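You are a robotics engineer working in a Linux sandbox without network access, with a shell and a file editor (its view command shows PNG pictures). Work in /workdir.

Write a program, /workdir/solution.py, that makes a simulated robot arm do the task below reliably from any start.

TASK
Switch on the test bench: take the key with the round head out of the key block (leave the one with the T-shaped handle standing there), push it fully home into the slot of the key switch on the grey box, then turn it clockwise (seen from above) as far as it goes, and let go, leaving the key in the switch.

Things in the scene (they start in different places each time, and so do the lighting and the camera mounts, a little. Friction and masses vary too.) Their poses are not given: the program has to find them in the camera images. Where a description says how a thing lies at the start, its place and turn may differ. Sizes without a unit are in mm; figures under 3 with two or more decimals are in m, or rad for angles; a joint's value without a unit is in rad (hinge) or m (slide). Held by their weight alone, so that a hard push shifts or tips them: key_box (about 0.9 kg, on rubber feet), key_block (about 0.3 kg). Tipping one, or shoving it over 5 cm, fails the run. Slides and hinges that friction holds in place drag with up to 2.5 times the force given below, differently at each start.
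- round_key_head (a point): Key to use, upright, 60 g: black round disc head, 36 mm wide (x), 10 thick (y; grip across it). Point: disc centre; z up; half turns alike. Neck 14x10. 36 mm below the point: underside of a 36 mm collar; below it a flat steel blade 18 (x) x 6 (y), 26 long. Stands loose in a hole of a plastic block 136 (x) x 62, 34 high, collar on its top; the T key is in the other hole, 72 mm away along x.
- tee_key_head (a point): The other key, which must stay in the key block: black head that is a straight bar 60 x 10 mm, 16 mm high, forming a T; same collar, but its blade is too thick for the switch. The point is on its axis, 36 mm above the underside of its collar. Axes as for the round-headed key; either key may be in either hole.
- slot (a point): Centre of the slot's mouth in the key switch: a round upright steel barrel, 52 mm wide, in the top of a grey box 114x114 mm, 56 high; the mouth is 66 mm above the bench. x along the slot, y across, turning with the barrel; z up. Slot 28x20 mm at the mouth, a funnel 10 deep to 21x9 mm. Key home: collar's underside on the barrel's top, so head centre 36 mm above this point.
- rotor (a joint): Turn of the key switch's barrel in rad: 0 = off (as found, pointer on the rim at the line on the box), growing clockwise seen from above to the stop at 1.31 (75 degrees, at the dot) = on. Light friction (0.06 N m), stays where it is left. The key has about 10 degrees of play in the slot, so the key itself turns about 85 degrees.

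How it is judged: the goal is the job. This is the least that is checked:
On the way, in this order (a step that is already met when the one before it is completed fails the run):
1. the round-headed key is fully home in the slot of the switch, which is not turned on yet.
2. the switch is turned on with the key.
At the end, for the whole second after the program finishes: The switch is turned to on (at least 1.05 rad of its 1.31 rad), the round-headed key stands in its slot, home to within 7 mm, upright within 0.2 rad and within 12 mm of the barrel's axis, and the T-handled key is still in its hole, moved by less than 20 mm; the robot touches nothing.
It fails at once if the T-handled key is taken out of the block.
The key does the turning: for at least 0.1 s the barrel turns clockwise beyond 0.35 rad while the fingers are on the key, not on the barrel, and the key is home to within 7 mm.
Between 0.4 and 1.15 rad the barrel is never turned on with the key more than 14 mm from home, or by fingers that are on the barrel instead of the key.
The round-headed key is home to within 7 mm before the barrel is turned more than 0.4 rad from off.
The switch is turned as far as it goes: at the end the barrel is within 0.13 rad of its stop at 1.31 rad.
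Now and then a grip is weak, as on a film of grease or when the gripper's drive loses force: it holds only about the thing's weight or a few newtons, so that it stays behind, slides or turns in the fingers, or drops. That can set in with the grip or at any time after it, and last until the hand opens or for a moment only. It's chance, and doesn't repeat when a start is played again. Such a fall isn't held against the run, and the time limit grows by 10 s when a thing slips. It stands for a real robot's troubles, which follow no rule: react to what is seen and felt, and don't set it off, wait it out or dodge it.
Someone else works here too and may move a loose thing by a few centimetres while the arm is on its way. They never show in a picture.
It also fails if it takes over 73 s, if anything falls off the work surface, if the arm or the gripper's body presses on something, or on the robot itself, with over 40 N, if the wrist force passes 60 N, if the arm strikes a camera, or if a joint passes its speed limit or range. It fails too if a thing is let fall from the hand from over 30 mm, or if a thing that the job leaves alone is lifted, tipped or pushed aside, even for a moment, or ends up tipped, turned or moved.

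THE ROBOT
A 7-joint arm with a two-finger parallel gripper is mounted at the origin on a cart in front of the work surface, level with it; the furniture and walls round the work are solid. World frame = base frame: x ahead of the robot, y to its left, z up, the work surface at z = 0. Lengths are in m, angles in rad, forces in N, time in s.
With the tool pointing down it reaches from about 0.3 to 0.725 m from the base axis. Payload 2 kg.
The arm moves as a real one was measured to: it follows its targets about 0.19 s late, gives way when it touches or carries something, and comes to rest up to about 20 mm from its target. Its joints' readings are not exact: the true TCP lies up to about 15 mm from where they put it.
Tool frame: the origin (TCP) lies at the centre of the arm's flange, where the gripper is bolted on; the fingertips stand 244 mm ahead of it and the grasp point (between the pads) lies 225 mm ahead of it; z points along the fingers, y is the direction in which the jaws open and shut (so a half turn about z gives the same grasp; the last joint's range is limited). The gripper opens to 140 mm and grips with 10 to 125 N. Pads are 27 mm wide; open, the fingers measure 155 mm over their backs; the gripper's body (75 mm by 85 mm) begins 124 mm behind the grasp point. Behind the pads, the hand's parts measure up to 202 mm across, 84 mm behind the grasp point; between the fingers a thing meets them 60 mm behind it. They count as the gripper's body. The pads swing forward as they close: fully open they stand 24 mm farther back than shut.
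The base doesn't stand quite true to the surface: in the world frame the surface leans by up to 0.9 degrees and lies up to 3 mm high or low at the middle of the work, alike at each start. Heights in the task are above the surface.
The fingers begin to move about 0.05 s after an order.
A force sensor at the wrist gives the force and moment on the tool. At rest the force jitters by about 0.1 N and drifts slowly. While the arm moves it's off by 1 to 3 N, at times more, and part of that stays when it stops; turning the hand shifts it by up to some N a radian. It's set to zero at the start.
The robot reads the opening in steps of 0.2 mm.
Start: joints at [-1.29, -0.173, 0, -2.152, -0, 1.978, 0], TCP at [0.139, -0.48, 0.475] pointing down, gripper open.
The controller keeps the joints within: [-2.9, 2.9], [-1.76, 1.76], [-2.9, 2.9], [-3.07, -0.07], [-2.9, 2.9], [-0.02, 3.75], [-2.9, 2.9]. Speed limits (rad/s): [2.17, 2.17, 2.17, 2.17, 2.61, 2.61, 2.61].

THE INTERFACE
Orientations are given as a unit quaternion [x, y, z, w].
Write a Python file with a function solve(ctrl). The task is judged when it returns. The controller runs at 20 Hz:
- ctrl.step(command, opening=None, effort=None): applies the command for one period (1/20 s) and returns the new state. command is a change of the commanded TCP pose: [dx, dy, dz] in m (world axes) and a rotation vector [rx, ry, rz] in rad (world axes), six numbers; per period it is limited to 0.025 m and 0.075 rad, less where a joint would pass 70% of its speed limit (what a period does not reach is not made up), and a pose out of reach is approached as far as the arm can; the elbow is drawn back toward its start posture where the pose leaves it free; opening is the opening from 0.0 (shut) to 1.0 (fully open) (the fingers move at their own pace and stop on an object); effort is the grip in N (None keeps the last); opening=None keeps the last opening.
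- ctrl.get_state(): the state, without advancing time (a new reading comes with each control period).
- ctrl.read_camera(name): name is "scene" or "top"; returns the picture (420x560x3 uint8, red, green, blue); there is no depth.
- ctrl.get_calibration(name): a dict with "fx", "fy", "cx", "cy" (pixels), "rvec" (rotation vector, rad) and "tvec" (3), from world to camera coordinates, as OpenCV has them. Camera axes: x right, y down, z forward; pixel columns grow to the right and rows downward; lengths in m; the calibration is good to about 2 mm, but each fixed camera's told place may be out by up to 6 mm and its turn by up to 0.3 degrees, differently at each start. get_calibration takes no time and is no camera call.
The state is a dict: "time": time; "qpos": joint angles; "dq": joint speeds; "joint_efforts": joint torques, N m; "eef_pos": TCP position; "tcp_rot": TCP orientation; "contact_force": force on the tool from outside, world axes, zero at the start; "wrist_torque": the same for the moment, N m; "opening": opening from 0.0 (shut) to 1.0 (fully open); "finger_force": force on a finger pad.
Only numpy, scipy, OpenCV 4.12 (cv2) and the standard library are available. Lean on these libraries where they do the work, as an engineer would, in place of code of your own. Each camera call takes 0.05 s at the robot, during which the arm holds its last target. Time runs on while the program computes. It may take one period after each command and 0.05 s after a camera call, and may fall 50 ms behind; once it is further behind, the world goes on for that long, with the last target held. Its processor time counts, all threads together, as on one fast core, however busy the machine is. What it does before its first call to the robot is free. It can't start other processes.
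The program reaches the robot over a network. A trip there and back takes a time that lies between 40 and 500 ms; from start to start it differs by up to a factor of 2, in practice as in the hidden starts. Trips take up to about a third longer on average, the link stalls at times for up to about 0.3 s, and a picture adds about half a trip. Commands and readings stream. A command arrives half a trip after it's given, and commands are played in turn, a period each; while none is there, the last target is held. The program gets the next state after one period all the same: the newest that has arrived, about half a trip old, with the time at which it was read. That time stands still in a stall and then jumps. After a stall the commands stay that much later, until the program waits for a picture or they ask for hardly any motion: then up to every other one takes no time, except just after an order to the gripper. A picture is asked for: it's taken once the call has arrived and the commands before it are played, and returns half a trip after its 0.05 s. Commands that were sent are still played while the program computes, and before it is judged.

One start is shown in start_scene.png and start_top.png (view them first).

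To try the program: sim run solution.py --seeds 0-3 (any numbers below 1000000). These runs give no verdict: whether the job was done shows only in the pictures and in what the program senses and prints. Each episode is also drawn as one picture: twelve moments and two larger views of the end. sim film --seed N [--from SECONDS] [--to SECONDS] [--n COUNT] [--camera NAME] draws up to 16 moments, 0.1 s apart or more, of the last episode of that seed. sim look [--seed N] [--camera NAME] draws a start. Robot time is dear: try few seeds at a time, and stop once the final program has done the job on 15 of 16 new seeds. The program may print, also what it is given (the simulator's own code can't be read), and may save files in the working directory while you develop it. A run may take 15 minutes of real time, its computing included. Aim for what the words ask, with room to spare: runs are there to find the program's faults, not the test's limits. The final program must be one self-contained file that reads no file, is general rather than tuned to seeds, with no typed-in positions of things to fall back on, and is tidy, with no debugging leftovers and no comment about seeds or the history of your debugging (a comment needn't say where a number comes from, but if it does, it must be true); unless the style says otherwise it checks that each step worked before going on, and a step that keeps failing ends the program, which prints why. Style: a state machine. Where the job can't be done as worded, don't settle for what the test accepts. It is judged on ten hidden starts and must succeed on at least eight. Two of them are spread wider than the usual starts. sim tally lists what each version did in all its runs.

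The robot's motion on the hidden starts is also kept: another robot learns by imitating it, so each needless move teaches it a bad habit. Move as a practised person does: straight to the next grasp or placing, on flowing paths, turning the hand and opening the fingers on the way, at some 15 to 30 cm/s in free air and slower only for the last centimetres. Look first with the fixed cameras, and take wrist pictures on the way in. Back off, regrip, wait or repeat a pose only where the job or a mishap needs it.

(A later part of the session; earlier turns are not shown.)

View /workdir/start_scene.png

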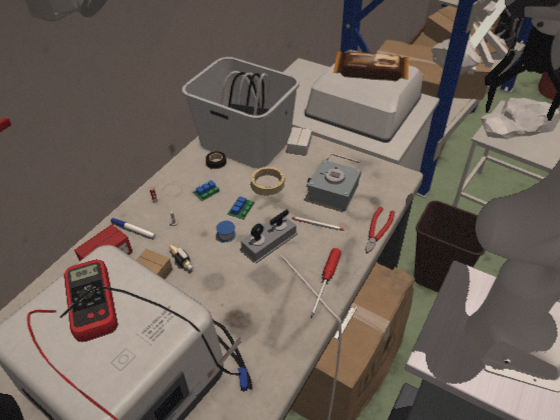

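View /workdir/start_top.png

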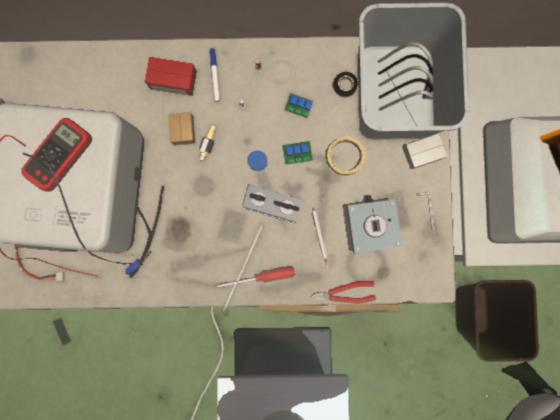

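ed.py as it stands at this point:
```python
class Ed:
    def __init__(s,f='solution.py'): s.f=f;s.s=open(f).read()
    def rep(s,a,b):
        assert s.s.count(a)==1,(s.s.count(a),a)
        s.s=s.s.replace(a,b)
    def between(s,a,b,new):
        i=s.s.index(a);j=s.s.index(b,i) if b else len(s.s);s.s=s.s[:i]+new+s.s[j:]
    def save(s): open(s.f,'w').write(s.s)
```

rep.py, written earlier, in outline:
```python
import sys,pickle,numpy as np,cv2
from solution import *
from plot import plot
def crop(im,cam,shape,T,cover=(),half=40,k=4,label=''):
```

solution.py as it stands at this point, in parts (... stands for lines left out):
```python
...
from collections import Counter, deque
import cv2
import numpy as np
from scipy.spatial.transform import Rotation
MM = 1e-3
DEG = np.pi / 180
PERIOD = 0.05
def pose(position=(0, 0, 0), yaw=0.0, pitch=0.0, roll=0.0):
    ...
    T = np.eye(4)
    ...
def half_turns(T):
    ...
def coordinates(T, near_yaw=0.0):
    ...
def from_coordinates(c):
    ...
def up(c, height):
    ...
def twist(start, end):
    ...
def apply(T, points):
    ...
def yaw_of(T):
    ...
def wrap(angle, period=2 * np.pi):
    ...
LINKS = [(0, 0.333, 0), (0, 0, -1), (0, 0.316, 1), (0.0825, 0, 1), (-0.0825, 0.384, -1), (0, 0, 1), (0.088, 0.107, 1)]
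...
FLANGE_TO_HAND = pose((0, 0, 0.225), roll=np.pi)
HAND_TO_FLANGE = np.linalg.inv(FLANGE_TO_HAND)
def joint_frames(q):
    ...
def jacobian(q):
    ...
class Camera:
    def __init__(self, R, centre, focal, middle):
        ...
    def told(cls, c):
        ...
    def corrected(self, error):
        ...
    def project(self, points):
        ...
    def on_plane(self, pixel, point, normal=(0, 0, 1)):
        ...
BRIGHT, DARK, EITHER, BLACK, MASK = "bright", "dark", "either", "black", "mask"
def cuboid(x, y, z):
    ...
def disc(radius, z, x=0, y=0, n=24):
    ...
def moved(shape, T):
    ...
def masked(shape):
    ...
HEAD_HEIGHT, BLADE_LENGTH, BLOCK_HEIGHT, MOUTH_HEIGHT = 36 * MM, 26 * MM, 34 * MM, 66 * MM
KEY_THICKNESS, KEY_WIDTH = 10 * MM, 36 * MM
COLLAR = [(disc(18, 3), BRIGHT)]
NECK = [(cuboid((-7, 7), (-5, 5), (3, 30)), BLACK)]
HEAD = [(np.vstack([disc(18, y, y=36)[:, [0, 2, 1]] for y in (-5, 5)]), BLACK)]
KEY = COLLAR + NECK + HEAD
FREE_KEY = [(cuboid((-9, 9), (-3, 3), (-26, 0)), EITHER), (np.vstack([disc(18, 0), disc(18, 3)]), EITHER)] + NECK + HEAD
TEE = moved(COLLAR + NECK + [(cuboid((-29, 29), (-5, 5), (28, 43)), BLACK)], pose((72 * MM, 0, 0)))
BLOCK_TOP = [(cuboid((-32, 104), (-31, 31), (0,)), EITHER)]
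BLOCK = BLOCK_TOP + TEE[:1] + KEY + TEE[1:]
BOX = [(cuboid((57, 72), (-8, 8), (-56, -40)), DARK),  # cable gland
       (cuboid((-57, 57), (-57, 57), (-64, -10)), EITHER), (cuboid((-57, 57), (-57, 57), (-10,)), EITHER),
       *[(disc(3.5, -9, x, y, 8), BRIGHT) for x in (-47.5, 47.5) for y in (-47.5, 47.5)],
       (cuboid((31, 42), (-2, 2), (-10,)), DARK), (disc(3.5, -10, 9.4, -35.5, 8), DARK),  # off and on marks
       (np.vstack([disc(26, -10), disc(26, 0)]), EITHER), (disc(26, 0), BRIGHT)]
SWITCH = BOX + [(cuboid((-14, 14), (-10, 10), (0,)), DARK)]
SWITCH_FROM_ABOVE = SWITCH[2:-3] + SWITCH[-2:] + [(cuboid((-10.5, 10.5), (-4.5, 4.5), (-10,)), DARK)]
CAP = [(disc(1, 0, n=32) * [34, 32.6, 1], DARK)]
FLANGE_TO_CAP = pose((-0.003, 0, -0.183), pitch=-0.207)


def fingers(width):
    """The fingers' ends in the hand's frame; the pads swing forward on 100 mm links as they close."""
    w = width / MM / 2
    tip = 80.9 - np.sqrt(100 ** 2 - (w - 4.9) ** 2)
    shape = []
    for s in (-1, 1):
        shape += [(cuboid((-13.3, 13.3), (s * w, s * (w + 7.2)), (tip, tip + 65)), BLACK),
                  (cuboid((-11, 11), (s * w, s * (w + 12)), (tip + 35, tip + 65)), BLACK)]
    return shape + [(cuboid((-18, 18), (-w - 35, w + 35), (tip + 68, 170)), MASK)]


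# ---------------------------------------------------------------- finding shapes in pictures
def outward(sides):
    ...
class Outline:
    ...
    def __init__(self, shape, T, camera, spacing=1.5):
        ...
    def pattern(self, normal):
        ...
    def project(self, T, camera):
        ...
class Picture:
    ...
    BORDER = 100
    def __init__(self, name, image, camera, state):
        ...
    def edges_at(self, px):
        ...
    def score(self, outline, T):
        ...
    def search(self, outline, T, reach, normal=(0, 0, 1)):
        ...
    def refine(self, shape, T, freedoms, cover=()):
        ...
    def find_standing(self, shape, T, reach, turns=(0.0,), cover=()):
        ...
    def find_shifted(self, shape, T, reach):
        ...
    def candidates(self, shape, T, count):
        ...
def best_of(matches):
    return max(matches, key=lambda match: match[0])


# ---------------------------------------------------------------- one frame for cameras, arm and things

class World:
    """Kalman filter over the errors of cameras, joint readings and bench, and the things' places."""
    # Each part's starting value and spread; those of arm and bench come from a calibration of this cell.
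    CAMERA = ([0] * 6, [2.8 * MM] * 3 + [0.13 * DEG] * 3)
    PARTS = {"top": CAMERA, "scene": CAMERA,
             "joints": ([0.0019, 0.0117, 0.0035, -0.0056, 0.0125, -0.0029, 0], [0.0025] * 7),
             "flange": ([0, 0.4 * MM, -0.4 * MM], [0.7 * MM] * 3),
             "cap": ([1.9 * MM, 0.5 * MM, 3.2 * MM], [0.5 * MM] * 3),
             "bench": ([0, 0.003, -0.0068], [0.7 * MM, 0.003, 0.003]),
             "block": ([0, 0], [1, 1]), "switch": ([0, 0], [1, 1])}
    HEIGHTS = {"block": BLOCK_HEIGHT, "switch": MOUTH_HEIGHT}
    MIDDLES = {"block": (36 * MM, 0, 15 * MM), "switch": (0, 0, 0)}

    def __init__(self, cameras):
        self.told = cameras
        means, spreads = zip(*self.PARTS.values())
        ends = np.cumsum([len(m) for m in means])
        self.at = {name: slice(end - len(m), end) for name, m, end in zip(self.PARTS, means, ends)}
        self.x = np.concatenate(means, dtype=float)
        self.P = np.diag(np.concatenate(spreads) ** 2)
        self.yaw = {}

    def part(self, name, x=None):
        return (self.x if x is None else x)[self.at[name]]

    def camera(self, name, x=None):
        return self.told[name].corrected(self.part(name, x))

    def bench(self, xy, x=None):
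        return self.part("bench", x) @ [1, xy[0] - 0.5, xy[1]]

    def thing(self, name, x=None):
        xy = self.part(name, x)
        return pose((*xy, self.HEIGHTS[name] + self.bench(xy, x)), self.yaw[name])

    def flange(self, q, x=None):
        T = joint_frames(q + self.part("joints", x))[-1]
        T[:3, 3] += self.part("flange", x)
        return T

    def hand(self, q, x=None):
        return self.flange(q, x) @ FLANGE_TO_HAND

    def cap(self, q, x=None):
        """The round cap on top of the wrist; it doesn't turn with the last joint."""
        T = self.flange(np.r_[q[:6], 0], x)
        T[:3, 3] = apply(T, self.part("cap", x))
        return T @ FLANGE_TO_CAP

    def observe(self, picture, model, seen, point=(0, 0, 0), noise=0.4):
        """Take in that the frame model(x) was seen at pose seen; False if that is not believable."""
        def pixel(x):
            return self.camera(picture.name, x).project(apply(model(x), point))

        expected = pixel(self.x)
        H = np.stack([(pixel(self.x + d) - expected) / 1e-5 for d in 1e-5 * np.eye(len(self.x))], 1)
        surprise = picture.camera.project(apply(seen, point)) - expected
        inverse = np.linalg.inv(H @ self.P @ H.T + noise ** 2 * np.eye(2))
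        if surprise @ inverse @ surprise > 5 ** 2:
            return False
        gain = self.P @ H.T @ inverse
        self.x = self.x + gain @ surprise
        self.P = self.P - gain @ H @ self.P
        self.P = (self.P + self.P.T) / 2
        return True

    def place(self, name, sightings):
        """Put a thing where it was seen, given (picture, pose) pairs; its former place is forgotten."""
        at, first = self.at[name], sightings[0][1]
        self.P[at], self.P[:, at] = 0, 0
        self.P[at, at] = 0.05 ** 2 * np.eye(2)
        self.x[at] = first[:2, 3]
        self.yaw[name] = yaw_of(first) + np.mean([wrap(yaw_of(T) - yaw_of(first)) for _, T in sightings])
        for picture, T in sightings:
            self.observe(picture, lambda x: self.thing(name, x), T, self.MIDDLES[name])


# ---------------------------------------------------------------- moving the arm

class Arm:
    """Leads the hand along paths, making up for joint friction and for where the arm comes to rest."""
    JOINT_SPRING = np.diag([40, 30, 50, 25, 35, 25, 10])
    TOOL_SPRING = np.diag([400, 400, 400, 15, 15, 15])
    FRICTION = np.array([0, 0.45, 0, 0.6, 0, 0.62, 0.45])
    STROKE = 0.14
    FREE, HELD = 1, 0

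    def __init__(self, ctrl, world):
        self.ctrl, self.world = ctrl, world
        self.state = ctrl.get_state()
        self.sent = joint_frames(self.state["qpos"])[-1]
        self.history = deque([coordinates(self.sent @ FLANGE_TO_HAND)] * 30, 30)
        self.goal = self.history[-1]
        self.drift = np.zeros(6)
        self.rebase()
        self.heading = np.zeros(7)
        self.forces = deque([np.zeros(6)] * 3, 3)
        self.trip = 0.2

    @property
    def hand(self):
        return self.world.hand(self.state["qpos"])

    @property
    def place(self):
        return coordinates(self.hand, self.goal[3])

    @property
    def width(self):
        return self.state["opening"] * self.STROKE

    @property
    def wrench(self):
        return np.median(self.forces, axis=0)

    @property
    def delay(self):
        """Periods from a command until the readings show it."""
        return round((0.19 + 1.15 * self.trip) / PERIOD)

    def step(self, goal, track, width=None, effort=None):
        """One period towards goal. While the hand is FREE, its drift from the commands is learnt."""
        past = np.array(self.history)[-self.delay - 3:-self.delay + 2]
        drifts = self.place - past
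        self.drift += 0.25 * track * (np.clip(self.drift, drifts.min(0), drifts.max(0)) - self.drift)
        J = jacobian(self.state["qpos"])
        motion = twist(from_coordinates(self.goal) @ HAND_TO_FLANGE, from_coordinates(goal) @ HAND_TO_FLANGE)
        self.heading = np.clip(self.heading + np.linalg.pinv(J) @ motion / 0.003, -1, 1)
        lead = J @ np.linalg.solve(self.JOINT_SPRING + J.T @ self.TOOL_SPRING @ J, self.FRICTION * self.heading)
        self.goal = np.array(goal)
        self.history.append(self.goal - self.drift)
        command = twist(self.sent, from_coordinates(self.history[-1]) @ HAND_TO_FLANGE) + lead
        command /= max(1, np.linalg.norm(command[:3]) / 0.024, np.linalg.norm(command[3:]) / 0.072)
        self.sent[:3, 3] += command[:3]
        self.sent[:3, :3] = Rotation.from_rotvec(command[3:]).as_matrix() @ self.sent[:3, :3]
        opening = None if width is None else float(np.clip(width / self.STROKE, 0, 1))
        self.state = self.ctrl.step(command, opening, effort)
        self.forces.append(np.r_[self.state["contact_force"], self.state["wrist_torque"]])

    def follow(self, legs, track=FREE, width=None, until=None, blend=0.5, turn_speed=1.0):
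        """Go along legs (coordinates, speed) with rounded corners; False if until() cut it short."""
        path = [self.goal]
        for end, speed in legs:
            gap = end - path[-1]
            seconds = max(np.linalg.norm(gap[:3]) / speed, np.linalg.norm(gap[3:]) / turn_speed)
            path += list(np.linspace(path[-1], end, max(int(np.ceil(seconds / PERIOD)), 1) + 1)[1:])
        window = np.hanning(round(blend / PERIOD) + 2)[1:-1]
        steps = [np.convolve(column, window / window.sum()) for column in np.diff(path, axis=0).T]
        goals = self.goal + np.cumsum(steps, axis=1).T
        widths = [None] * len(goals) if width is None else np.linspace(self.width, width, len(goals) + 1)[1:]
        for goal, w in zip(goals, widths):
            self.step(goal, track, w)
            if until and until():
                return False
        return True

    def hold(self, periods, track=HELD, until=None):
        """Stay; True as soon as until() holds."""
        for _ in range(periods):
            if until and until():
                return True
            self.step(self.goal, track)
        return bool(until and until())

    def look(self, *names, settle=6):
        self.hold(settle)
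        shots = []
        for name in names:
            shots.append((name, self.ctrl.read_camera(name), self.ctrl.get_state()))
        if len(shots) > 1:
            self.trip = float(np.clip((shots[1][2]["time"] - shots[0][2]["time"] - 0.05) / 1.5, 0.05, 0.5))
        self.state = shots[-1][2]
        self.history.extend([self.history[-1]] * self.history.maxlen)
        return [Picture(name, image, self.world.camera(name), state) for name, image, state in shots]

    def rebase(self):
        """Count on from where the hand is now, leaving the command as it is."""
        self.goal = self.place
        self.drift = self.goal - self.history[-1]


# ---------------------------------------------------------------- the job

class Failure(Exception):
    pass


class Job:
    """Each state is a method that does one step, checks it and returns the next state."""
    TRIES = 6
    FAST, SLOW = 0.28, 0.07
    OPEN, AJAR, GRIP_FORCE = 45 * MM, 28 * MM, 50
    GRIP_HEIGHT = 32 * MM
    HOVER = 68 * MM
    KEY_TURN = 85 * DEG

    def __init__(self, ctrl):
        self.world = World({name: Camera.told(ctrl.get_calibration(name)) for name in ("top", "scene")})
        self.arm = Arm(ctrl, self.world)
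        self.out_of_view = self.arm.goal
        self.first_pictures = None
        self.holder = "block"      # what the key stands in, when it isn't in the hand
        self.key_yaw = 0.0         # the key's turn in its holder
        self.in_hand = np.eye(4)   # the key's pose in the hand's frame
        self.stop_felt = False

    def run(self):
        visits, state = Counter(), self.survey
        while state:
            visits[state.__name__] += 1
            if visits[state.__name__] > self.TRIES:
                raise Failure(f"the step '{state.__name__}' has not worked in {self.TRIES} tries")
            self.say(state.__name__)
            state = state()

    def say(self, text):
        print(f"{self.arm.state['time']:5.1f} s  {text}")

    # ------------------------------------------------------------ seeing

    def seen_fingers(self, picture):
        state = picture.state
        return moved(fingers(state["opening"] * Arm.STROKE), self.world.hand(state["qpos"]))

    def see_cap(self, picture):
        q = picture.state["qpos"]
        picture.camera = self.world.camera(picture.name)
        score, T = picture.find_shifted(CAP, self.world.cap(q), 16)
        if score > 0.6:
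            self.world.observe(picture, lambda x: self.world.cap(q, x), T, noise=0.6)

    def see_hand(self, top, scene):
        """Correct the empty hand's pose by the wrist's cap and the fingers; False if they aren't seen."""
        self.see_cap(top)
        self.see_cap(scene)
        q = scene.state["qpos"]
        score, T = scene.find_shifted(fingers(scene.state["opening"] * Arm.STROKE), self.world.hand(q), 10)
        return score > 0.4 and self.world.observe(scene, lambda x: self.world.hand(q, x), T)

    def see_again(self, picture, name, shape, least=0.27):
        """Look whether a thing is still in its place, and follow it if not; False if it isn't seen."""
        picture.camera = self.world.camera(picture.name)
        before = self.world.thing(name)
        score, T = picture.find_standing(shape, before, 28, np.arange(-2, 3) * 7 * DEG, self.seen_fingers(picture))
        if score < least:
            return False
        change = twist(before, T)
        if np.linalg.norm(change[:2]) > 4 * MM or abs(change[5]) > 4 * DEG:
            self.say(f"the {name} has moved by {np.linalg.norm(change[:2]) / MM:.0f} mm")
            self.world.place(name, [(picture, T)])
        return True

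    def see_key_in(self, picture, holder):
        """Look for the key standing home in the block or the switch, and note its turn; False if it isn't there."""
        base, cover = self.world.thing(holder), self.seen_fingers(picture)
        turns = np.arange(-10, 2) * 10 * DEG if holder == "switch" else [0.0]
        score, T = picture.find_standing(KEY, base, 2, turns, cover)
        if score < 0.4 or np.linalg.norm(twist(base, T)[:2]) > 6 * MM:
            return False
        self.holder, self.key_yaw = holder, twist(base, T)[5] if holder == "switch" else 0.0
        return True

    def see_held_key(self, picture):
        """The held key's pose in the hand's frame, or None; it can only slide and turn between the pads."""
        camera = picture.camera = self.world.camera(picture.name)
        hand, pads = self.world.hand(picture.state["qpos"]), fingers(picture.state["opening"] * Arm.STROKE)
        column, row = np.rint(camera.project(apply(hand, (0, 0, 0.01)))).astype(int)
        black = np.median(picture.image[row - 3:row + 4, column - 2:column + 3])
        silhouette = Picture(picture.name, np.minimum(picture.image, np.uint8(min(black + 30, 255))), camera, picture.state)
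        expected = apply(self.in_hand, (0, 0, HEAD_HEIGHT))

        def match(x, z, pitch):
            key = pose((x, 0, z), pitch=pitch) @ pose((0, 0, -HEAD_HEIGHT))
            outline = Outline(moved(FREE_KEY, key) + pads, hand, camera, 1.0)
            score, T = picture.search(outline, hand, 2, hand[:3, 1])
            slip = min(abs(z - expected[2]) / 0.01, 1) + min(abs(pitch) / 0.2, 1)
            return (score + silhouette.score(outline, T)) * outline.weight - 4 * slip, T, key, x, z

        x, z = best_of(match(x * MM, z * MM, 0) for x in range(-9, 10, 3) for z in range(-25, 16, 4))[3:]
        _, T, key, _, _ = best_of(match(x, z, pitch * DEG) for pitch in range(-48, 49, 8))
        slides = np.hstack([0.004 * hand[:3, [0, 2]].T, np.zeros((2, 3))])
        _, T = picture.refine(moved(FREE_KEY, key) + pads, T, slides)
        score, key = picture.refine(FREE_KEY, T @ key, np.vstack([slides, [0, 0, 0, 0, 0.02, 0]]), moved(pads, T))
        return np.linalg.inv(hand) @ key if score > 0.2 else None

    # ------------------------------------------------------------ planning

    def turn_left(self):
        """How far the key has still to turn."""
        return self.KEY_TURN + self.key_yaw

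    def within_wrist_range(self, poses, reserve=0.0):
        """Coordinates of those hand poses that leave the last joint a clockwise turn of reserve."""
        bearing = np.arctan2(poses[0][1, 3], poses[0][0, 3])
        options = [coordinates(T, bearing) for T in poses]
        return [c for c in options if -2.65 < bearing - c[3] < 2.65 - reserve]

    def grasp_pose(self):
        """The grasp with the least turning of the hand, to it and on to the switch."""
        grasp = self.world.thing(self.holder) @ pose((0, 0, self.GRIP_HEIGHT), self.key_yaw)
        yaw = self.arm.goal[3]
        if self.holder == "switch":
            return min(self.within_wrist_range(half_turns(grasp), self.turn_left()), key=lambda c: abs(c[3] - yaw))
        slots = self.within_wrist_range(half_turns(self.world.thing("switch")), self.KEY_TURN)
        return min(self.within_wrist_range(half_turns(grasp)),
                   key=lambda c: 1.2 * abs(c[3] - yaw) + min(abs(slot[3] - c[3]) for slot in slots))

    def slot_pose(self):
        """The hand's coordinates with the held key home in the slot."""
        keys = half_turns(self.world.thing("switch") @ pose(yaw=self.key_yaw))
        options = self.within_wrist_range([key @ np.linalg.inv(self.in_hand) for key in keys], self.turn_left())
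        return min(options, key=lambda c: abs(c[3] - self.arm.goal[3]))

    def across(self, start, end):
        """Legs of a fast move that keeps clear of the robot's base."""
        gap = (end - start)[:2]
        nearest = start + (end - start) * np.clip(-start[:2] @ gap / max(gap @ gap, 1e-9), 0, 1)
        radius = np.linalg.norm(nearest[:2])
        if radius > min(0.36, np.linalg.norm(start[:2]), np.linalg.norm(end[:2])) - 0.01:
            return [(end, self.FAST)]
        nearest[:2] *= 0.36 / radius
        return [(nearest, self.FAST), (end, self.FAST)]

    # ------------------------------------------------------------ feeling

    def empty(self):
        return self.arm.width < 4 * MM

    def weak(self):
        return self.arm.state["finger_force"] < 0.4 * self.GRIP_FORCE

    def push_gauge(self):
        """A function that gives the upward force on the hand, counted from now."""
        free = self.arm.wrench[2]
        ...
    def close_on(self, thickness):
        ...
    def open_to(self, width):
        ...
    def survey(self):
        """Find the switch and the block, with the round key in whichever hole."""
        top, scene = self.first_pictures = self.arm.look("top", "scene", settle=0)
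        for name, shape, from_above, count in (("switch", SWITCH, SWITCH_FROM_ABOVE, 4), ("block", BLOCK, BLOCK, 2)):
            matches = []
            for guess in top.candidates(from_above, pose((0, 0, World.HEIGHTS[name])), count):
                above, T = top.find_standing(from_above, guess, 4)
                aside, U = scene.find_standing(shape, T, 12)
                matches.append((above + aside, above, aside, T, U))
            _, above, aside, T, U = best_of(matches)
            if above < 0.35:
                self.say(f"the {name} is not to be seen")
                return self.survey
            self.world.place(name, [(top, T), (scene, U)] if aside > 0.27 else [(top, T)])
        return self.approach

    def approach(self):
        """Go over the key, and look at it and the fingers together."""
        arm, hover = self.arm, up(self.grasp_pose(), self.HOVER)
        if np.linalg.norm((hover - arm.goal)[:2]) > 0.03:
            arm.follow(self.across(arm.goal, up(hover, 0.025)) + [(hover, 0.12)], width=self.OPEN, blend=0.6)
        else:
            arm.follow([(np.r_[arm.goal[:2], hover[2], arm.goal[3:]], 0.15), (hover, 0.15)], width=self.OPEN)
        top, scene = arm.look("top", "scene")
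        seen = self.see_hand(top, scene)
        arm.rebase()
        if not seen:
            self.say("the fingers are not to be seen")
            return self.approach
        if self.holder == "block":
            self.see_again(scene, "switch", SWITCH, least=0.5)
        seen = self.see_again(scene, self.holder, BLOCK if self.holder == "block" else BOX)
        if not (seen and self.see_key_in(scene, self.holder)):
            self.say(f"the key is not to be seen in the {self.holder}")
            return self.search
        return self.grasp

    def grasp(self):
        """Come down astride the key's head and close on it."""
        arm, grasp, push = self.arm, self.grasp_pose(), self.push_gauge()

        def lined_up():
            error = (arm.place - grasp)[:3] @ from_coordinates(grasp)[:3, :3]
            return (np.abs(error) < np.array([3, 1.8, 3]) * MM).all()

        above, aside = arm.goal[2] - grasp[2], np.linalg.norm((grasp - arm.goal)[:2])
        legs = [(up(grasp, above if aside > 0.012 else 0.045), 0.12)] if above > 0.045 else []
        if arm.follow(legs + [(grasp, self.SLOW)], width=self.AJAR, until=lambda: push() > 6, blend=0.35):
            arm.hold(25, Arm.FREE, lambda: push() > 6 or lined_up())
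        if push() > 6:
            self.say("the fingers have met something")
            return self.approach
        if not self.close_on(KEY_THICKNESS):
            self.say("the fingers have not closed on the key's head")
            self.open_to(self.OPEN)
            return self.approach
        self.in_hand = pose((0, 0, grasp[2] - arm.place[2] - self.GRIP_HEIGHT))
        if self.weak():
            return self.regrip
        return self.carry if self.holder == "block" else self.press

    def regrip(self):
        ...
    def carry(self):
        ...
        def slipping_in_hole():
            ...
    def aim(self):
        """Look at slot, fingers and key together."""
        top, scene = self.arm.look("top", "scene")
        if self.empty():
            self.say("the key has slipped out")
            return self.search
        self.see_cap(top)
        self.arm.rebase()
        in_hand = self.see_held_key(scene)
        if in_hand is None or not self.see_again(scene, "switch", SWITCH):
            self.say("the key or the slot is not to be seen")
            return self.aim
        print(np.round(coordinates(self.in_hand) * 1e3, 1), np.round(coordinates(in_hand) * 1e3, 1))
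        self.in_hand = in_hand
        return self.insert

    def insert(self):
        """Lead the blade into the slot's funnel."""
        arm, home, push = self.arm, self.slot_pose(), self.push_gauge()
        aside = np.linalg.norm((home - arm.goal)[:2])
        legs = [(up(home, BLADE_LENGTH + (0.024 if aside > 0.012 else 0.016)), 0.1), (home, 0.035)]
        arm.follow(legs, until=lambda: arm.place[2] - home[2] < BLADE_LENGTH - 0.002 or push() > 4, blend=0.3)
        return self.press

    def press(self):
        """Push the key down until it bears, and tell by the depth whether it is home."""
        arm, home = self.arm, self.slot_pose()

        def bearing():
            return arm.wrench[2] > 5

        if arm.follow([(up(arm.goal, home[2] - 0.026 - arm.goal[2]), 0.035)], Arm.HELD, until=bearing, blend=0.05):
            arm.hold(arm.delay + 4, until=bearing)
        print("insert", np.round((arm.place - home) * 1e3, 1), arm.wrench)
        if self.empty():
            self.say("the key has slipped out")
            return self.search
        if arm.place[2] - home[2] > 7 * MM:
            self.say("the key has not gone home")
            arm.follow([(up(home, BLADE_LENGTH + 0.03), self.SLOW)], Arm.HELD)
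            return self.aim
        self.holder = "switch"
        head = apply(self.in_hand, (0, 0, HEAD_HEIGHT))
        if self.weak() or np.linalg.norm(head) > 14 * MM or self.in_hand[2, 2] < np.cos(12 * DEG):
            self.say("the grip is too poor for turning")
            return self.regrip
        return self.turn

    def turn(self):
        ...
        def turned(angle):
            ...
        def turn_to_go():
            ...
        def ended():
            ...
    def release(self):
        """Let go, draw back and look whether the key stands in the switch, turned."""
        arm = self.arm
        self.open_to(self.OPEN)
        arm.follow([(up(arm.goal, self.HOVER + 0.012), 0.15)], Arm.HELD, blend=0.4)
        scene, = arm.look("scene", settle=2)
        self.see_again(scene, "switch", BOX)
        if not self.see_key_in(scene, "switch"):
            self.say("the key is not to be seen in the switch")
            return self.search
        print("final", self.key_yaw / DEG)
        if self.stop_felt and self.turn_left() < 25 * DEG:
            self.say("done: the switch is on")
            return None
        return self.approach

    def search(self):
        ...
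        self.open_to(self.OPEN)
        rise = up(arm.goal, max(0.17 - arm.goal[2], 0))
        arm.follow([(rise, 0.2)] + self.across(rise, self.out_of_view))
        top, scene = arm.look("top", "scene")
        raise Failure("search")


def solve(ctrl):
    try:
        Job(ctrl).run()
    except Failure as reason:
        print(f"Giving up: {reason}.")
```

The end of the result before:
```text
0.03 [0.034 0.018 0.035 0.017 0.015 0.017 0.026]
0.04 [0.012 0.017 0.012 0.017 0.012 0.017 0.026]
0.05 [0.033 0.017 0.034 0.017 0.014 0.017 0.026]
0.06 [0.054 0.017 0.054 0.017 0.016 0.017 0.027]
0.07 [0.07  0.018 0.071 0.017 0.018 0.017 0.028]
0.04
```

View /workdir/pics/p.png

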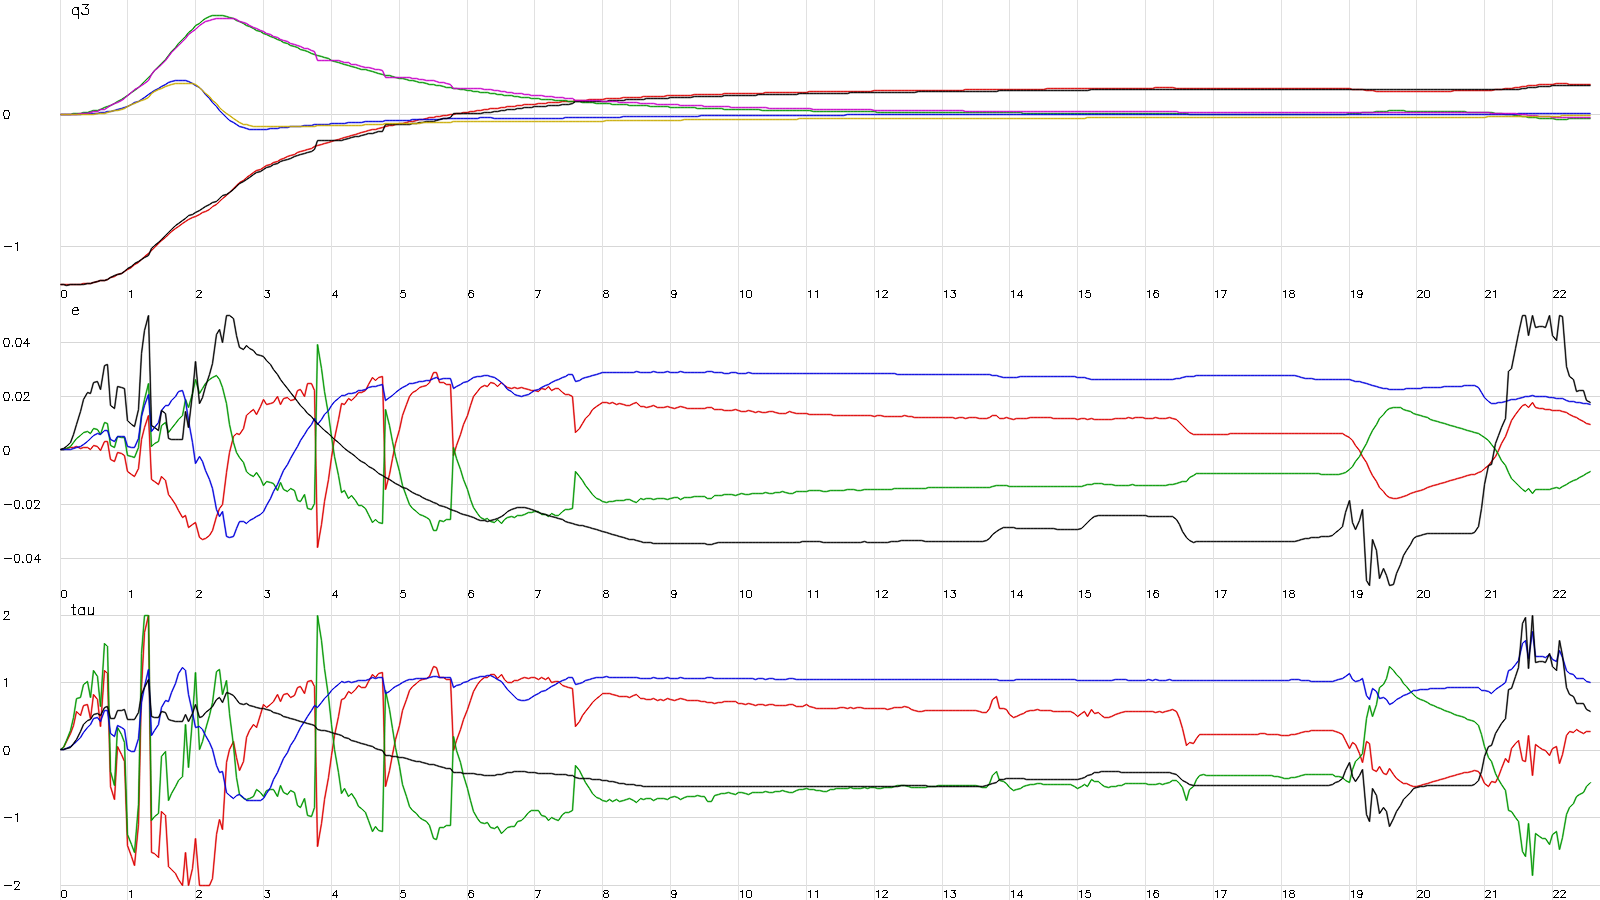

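```bash
cd /workdir; python3 - <<'E'
from ed import Ed
e=Ed()
e.rep("FRICTION = np.array([0, 0.45, 0, 0.6, 0, 0.62, 0.45])","FRICTION = np.array([0.35, 0.45, 0.35, 0.6, 0.75, 0.62, 0.45])\n    ELBOW_RETURN = 0.04  # share of the third joint's angle that the controller takes back per period")
e.between("        past = np.array(self.history)","        command /= max(",'''        recent = np.array(self.history)[-self.delay - 6:]
        travel = recent[-1] - recent[0]
        if track and np.linalg.norm(travel[:3]) < 0.08 and np.linalg.norm(travel[3:]) < 0.2:
            drifts = self.place - recent[3:8]
            self.drift += 0.25 * (np.clip(self.drift, drifts.min(0), drifts.max(0)) - self.drift)
        self.goal = np.array(goal)
        self.history.append(self.goal - self.drift)
        before, target = (from_coordinates(self.history[i]) @ HAND_TO_FLANGE for i in (-2, -1))
        command = twist(self.sent, target) + self.friction_lead(twist(before, target))
''')
e.rep('''    def step(self, goal''','''    def friction_lead(self, motion):
        """How far the target must run ahead for the arm's springs to overcome the joints' friction."""
        q = self.state["qpos"]
        J = jacobian(q)
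        inverse = np.linalg.pinv(J)
        joint_motion = inverse @ motion - self.ELBOW_RETURN * q[2] * (np.eye(7) - inverse @ J)[:, 2]
        self.heading = np.clip(self.heading + joint_motion / 0.004, -1, 1)
        return J @ np.linalg.solve(self.JOINT_SPRING + J.T @ self.TOOL_SPRING @ J, self.FRICTION * self.heading)

    def step(self, goal''')
e.rep("FREE, HELD = 1, 0","FREE, HELD = True, False")
e.rep("While the hand is FREE, its drift","While the hand is FREE and slow, its drift")
e.rep('''

def fingers(width):
    """The fingers' ends in the hand's frame; the pads swing forward on 100 mm links as they close."""
    w = width / MM / 2
    tip = 80.9 - np.sqrt(100 ** 2 - (w - 4.9) ** 2)
''','''# A fallen key rests on its collar and the end of its head. This is its pose over the spot
# beneath the head's centre, with the head pointing along x.
LYING = pose((0, 0, 9 * MM), pitch=104 * DEG) @ pose((0, 0, -HEAD_HEIGHT), yaw=np.pi / 2)


def fingertip(width):
    """The fingertips' z in the hand's frame; the pads swing forward on 100 mm links as they close."""
    return 80.9 * MM - np.sqrt(0.1 ** 2 - (width / 2 - 4.9 * MM) ** 2)


def fingers(width):
    """The fingers' ends in the hand's frame."""
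    w, tip = width / MM / 2, fingertip(width) / MM
''')
e.rep("TEE = moved(",'''TEE = moved(''')
e.rep("BLOCK = BLOCK_TOP + TEE[:1] + KEY + TEE[1:]\n","BLOCK = BLOCK_TOP + TEE[:1] + KEY + TEE[1:]\nFALLEN_KEY = moved(FREE_KEY, np.eye(4))\n")
e.rep("FALLEN_KEY = moved(FREE_KEY, np.eye(4))\n","")
e.rep('''

def fingertip(''','''FALLEN_KEY = moved(FREE_KEY, LYING)


def fingertip(''')
e.rep('''    KEY_TURN = 85 * DEG
''','''    KEY_TURN = 85 * DEG
    LEAN = 50 * DEG
''')
e.rep('''        self.stop_felt = False

''','''        self.spot = None           # where a fallen key lies
        self.push = self.push_gauge()
        self.stop_felt = False

''')
e.between("    def see_hand(","    def see_again",'''    def see_fingers(self, picture):
        q = picture.state["qpos"]
        picture.camera = self.world.camera(picture.name)
        score, T = picture.find_shifted(fingers(picture.state["opening"] * Arm.STROKE), self.world.hand(q), 8)
        return score > 0.4 and self.world.observe(picture, lambda x: self.world.hand(q, x), T)

    def see_hand(self, top, scene):
        """Correct the empty hand's pose by the wrist's cap and the fingers; False if the fingers aren't seen."""
        if upright(self.arm.hand):
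            self.see_cap(top)
            self.see_cap(scene)
        else:
            self.see_fingers(top)
        seen = self.see_fingers(scene)
        self.arm.rebase()
        return seen

''')
e.rep('''def wrap(''','''def upright(T):
    return T[2, 2] > np.cos(12 * DEG)


def wrap(''')
e.between("    def see_key_in(","    def see_held_key(",'''    def see_key_in(self, picture, holder):
        """The turn of the key if it stands home in the block or the switch, else None."""
        base, cover = self.world.thing(holder), self.seen_fingers(picture)
        turns = np.arange(-10, 2) * 10 * DEG if holder == "switch" else [0.0]
        score, T = picture.find_standing(KEY, base, 2, turns, cover)
        change = twist(base, T)
        return change[5] if score > 0.4 and np.linalg.norm(change[:2]) < 6 * MM else None

    def see_fallen_key(self, top, scene):
        """The spot where the key lies on the bench, the block or the box, or None."""
        changed = cv2.blur(cv2.absdiff(top.image, self.first_top.image).max(2), (7, 7))
        matches = [(0.0, None)]
        for guess in top.candidates(FALLEN_KEY, np.eye(4), 6):
            pixel = top.camera.project(guess[:3, 3])
            if changed[int(pixel[1]), int(pixel[0])] < 15:
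                continue
            for height in (0, BLOCK_HEIGHT, MOUTH_HEIGHT - 0.01):
                position = top.camera.on_plane(pixel, np.array([0, 0, height + self.world.bench(guess[:2, 3])]))
                above, T = top.find_standing(FALLEN_KEY, pose(position, yaw_of(guess)), 4, (-0.2, 0, 0.2))
                aside, _ = scene.find_standing(FALLEN_KEY, T, 2)
                matches.append((above + max(aside, 0.3 if height == 0 else 0), T if above > 0.4 else None))
        return best_of(matches)[1]

    def see_key_by_rim(self, picture):
        """The pose in the hand's frame of a key that is held by its rim and seen from above, or None."""
        hand = self.world.hand(picture.state["qpos"])
        pads = fingers(picture.state["opening"] * Arm.STROKE)
        score, key = picture.find_standing(KEY + masked(moved(pads, np.linalg.inv(self.in_hand))), hand @ self.in_hand, 3)
        return np.linalg.inv(hand) @ pose(key[:3, 3] - (hand @ self.in_hand)[:3, 3]) @ hand @ self.in_hand if score > 0.3 else None

''')
e.rep('''    # ------------------------------------------------------------ feeling
''','''    def pinch_poses(self, spot, lean):
        """Both hand poses that pinch a fallen key's rim, leaning over its head, the pads down on the ground."""
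        corner = (13.5 * MM * np.sign(lean), 0, fingertip(KEY_WIDTH))
        return half_turns(spot @ pose(pitch=lean) @ pose(np.negative(corner)))

    def awkwardness(self, spot):
        """How badly a spot suits picking the key up with a leaning hand; below 1 it suits well."""
        x, y, z = spot[:3, 3]
        if not (0.39 < x < 0.61 and -0.11 < y < 0.23 and z < 0.02 and abs(wrap(yaw_of(spot) + np.pi / 2)) < 35 * DEG):
            return np.inf
        footprint = np.mgrid[-0.07:0.06:0.004, -0.04:0.041:0.004, 0:1].reshape(3, -1).T
        column, row = np.rint(self.first_top.camera.project(apply(spot, footprint))).astype(int).T
        clutter = (np.hypot(*self.first_top.gradient[row, column].T) > 7).sum()
        under_hand = apply(spot, np.mgrid[-0.07:0.14:0.02, -0.06:0.061:0.02, 0:1].reshape(3, -1).T)
        for name, middle, half in (("switch", (0, 0), (0.075, 0.075)), ("block", (0.036, 0), (0.085, 0.048))):
            local = apply(np.linalg.inv(self.world.thing(name)), under_hand)[:, :2]
            clutter += 100 * (np.abs(local - middle) < half).all(1).sum()
        return clutter / 10

    def clear_spot(self):
        """A good spot near the fallen key to lay it out on."""
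        spots = [pose((x, y, self.world.bench((x, y))), yaw * DEG)
                 for x in np.arange(0.4, 0.61, 0.02) for y in np.arange(-0.1, 0.23, 0.02) for yaw in (-115, -90, -65)]
        return min(spots, key=lambda s: self.awkwardness(s) + np.linalg.norm(s[:2, 3] - self.spot[:2, 3]))

    # ------------------------------------------------------------ feeling
''')
e.rep("        self.first_pictures = None\n","        self.first_top = None\n")
e.rep('''top, scene = self.first_pictures = self.arm.look("top", "scene", settle=0)
''','''top, scene = self.arm.look("top", "scene", settle=0)
        self.first_top = top
''')
e.rep('''        seen = self.see_hand(top, scene)
        arm.rebase()
        if not seen:
''','''        if not self.see_hand(top, scene):
''')
e.rep("        if not (seen and self.see_key_in(scene, self.holder)):","        if not seen or self.see_key_in(scene, self.holder) is None:")
e.rep('''        arm, grasp, push = self.arm, self.grasp_pose(), self.push_gauge()
''','''        arm, grasp = self.arm, self.grasp_pose()
        push = self.push = self.push_gauge()
''')
e.rep('''        arm, home, push = self.arm, self.slot_pose(), self.push_gauge()
''','''        arm, home = self.arm, self.slot_pose()
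        push = self.push = self.push_gauge()
''')
e.rep("return arm.wrench[2] > 5","return self.push() > 5")
e.rep('''        self.see_cap(top)
        self.arm.rebase()
        in_hand = self.see_held_key(scene)
        if in_hand is None or not self.see_again(scene, "switch", SWITCH):
''','''        if self.by_rim():
            in_hand, seen = self.see_key_by_rim(top), self.see_again(top, "switch", SWITCH_FROM_ABOVE)
        else:
            if upright(self.arm.hand):
                self.see_cap(top)
            in_hand, seen = self.see_held_key(scene), self.see_again(scene, "switch", SWITCH)
        self.arm.rebase()
        if in_hand is None or not seen:
''')
e.rep('''    def weak(self):''','''    def by_rim(self):
        return self.arm.width > KEY_WIDTH - 6 * MM

    def weak(self):''')
e.rep('''        head = apply(self.in_hand, (0, 0, HEAD_HEIGHT))
        if self.weak() or np.linalg.norm(head) > 14 * MM or self.in_hand[2, 2] < np.cos(12 * DEG):
''','''        if self.by_rim():
            self.open_to(self.WIDE)
            return self.approach
        head = apply(self.in_hand, (0, 0, HEAD_HEIGHT))
        if self.weak() or np.linalg.norm(head) > 14 * MM or not upright(self.in_hand):
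''')
e.rep("OPEN, AJAR, GRIP_FORCE = 45 * MM, 28 * MM, 50","WIDE, OPEN, AJAR = 50 * MM, 45 * MM, 28 * MM\n    GRIP_FORCE = 50")
e.between('''        if not self.see_key_in(scene, "switch"):''',"def solve(",'''        turn = self.see_key_in(scene, "switch")
        if turn is None:
            self.say("the key is not to be seen in the switch")
            return self.search
        print("final", turn / DEG)
        self.key_yaw = turn
        return self.conclude

    def conclude(self):
        """With the key standing in the switch: finish if the stop was felt and the key is seen turned."""
        if self.stop_felt and self.turn_left() < 30 * DEG:
            self.say("done: the switch is on")
            return None
        return self.approach

    # ------------------------------------------------------------ states for a lost key

    def search(self):
        """Get the arm out of the cameras' way and find the key, wherever it has ended up."""
        arm = self.arm
        self.open_to(self.WIDE)
        rise = up(arm.goal, max(0.17 - arm.goal[2], 0))
        arm.follow([(rise, 0.2)] + self.across(rise, self.out_of_view))
        top, scene = arm.look("top", "scene")
        arm.rebase()
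        self.see_again(top, "switch", SWITCH_FROM_ABOVE)
        self.see_again(top, "block", BLOCK_TOP + TEE)
        for holder in ("block", "switch"):
            turn = self.see_key_in(scene, holder)
            if turn is not None:
                self.holder, self.key_yaw = holder, turn if holder == "switch" else 0.0
                return self.conclude if holder == "switch" else self.approach
        self.spot = self.see_fallen_key(top, scene)
        if self.spot is None:
            self.say("the key is neither standing nor lying flat anywhere in sight")
            return self.search
        return self.pick_up

    def pick_up(self):
        """Pinch the fallen key by the rim of its head: leaning over it if there is room, else from above."""
        arm, lean = self.arm, self.LEAN if self.awkwardness(self.spot) < 1 else 0.0
        self.laid_out = lean > 0
        return self.pinch

    def pinch(self):
        arm, lean = self.arm, self.LEAN if self.laid_out else 0.0

        def pinch_pose():
            return min(self.within_wrist_range(self.pinch_poses(self.spot, lean)), key=lambda c: abs(c[3] - arm.goal[3]))

        hover = up(pinch_pose(), 0.04)
        if np.linalg.norm((hover - arm.goal)[:2]) > 0.05:
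            arm.follow(self.across(arm.goal, up(hover, 0.08)) + [(hover, 0.12)], width=self.WIDE)
        else:
            arm.follow([(np.r_[arm.goal[:2], hover[2], arm.goal[3:]], 0.12), (hover, 0.12)], width=self.WIDE, turn_speed=0.7)
        top, scene = arm.look("top", "scene")
        self.see_hand(top, scene)
        if lean:
            score, spot = top.find_standing(FALLEN_KEY, self.spot, 8, (-0.2, 0, 0.2), self.seen_fingers(top))
            if score < 0.4:
                self.say("the key is not to be seen under the hand")
                return self.search
            self.spot = spot
        pinch, push = pinch_pose(), self.push_gauge()
        arm.follow([(up(pinch, 0.02), self.SLOW), (up(pinch, 0.007), 0.03)], until=lambda: push() > 4, blend=0.3)
        arm.hold(20, Arm.FREE, lambda: push() > 4 or np.linalg.norm((arm.place - up(pinch, 0.007))[:3]) < 2 * MM)
        arm.follow([(up(pinch, -0.012), 0.015)], Arm.HELD, until=lambda: push() > 2, blend=0.05)
        print("pinch", np.round((arm.place - pinch) * 1e3, 1), push())
        if not self.close_on(KEY_WIDTH):
            self.say("the fingers have not closed on the key's rim")
            return self.search
        self.in_hand = np.linalg.inv(arm.hand) @ self.spot @ LYING
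        return self.stand_up if lean else self.lay_out

    def lay_out(self):
        """Lay the key down where, and the way round that, the hand can lean over it."""
        arm, start, spot = self.arm, self.arm.goal, self.clear_spot()
        down = coordinates(spot @ LYING @ np.linalg.inv(self.in_hand), np.arctan2(spot[1, 3], spot[0, 3]))
        rise = up(start, 0.13 - start[2])
        legs = [(up(start, 0.02), self.SLOW), (rise, 0.2)] + self.across(rise, up(down, 0.13 - down[2]))
        if arm.follow(legs + [(up(down, 0.025), 0.2), (up(down, 0.012), self.SLOW)], until=self.empty):
            arm.hold(arm.delay, Arm.FREE)
            push = self.push_gauge()
            arm.follow([(up(down, -0.012), 0.025)], Arm.HELD, until=lambda: push() > 2, blend=0.05)
        if self.empty():
            self.say("the key has slipped out")
            return self.search
        self.open_to(self.WIDE)
        self.spot, self.laid_out = spot, True
        return self.pinch

    def stand_up(self):
        """Lift the key, and swing it upright on the way to the slot."""
        arm, start = self.arm, self.arm.goal
        self.key_yaw = 0.0
        hover = up(self.slot_pose(), BLADE_LENGTH + 0.03)
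        rise = up(start, hover[2] - start[2])
        legs = [(up(start, 0.02), self.SLOW), (rise, 0.2), (up(hover, 0.03), self.FAST), (hover, 0.1)]
        arm.follow(legs, until=self.empty, turn_speed=0.7)
        return self.aim


''')
e.save()
E
cat > t14.py <<'E'
from rep import *
import time
np.set_printoptions(precision=2,suppress=True,linewidth=150)
class Fake:
    def __init__(s,d): s.d=d
    def get_calibration(s,n): return s.d['cal'][n]
    def get_state(s): return s.d['pics'][0]['state']
ims=[]
def sim(q,A,B,n=50):
    lo=np.array([-2.9,-1.76,-2.9,-3.07,-2.9,-.02,-2.9]);hi=np.array([2.9,1.76,2.9,-.07,2.9,3.75,2.9]);m=9
    for c in list(np.linspace(A,B,n))+[B]*20:
        T=from_coordinates(c)@HAND_TO_FLANGE;J=jacobian(q);q=q-(np.eye(7)-np.linalg.pinv(J)@J)[:,2]*.04*q[2]
        for _ in range(2): q=q+np.linalg.pinv(jacobian(q))@twist(joint_frames(q)[-1],T)
        m=min(m,(q-lo).min(),(hi-q).min())
    return q,m
for fn in sys.argv[1:]:
    d=pickle.load(open(fn,'rb'));j=Job(Fake(d));W=j.world
    P=lambda i:Picture(d['pics'][i]['name'],d['pics'][i]['image'],W.camera(d['pics'][i]['name']),d['pics'][i]['state'])
    j.arm.look=lambda *a,**k:[P(0),P(1)]
    j.survey();j.see_hand(P(2),P(3));top,sc=P(-2),P(-1)
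    j.see_again(top,"switch",SWITCH_FROM_ABOVE);j.see_again(top,'block',BLOCK_TOP+TEE)
    t=time.process_time();S=j.spot=j.see_fallen_key(top,sc);C=j.clear_spot()
    print([j.see_key_in(sc,h) for h in('block','switch')],coordinates(S),j.awkwardness(S),coordinates(C),j.awkwardness(C),time.process_time()-t)
    ims+=[crop(p.image,p.camera,FALLEN_KEY,T,half=h,k=360//(2*h)) for p,T,h in((top,S,30),(sc,S,30),(top,C,90))]
    for pp in j.within_wrist_range(j.pinch_poses(C,j.LEAN)):
        v=pp.copy();v[4]=0;q,_=sim(d['pics'][0]['state']['qpos'],j.out_of_view,v);q,m=sim(q,v,pp);j.in_hand=np.linalg.inv(from_coordinates(pp))@C@LYING;j.arm.goal=pp;h=j.slot_pose()
        q2,m2=sim(q,pp,h);print('  ',pp,q,round(m,2),'\n  ',h,q2,round(m2,2))
sheet(ims,3)
E
python3 t14.py data/r_9945732628.pkl data/r_9946009993.pkl data/r_9945172844.pkl data/r_9944719028.pkl
```

View /workdir/pics/a.png

```text
[None, None] [ 0.45 -0.15  0.   -1.11  0.    0.  ] inf [ 0.42  0.2  -0.   -1.13  0.    0.  ] 0.3 0.5897312710000002
   [ 0.42  0.2   0.02 -1.13  0.87  0.  ] [-0.16  0.44  0.15 -2.19  0.79  2.01  0.54] 0.55 
   [ 0.43 -0.25  0.11  1.48 -0.94  0.  ] [-0.62  0.65 -0.35 -1.64  0.74  1.4  -2.68] 0.17
   [ 0.42  0.2   0.02  2.01 -0.87  0.  ] [-0.07  0.43  0.06 -2.19  0.83  1.99 -2.62] 0.28 
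   [ 0.44 -0.22  0.11  1.48  0.94 -0.  ] [-0.05  0.14  0.07 -2.42 -1.12  2.02 -0.65] 0.28
[None, None] [ 0.44  0.03 -0.   -2.13  0.    0.  ] 17.6 [ 0.6   0.1  -0.   -2.01  0.    0.  ] 0.1 0.6758481989999998
   [ 0.6   0.1   0.02 -2.01  0.87  0.  ] [-0.58  0.48  0.44 -2.22  1.26  2.46  0.71] 0.6 
   [ 0.53 -0.17  0.11  1.35 -0.94 -0.  ] [-0.76  0.56  0.03 -1.76  0.77  1.69 -2.44] 0.46
   [ 0.6   0.1   0.02  1.13 -0.87  0.  ] [-0.52  0.46  0.39 -2.21  1.28  2.44 -2.44] 0.46 
   [ 0.54 -0.15  0.11  1.35  0.94 -0.  ] [ 0.25  0.47 -0.09 -1.93 -0.85  1.82 -0.73] 0.46
  0.3 s  the switch has moved by 16 mm
[None, None] [ 0.55  0.19 -0.   -1.78  0.    0.  ] 216.8 [ 0.42  0.18 -0.   -2.01  0.    0.  ] 2.9 0.6587735500000003
   [ 0.42  0.18  0.02 -2.01  0.87  0.  ] [-0.07  0.09  0.08 -2.75  1.76  2.37  0.38] 0.32 
   [ 0.48 -0.15  0.11 -1.34 -0.94 -0.  ] [ 0.07  0.08  0.08 -2.51 -1.27  2.13  2.48] 0.32
   [ 0.42  0.18  0.02  1.13 -0.87  0.  ] [ 0.03  0.09 -0.01 -2.75  1.77  2.36 -2.76] 0.14 
   [ 0.48 -0.15  0.11  1.8   0.94  0.  ] [ 0.1   0.08  0.05 -2.51 -1.27  2.13 -0.66] 0.14
  0.2 s  the switch has moved by 22 mm
[None, None] [ 0.53 -0.18  0.   -1.81  0.    0.  ] inf [ 0.46 -0.02 -0.   -2.01  0.    0.  ] 0.0 0.4954283309999994
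   [ 0.46 -0.02  0.02 -2.01  0.87  0.  ] [-0.57  0.26  0.05 -2.49  1.18  2.18  0.49] 0.47 
   [ 0.47 -0.33  0.11 -1.35 -0.94 -0.  ] [-0.28  0.1  -0.04 -2.49 -1.63  2.37  2.44] 0.46
   [ 0.46 -0.02  0.02  1.13 -0.87  0.  ] [-0.53  0.26  0.   -2.48  1.18  2.17 -2.65] 0.25 
   [ 0.47 -0.33  0.11  1.79  0.94  0.  ] [-0.27  0.1  -0.05 -2.49 -1.63  2.38 -0.7 ] 0.25
```

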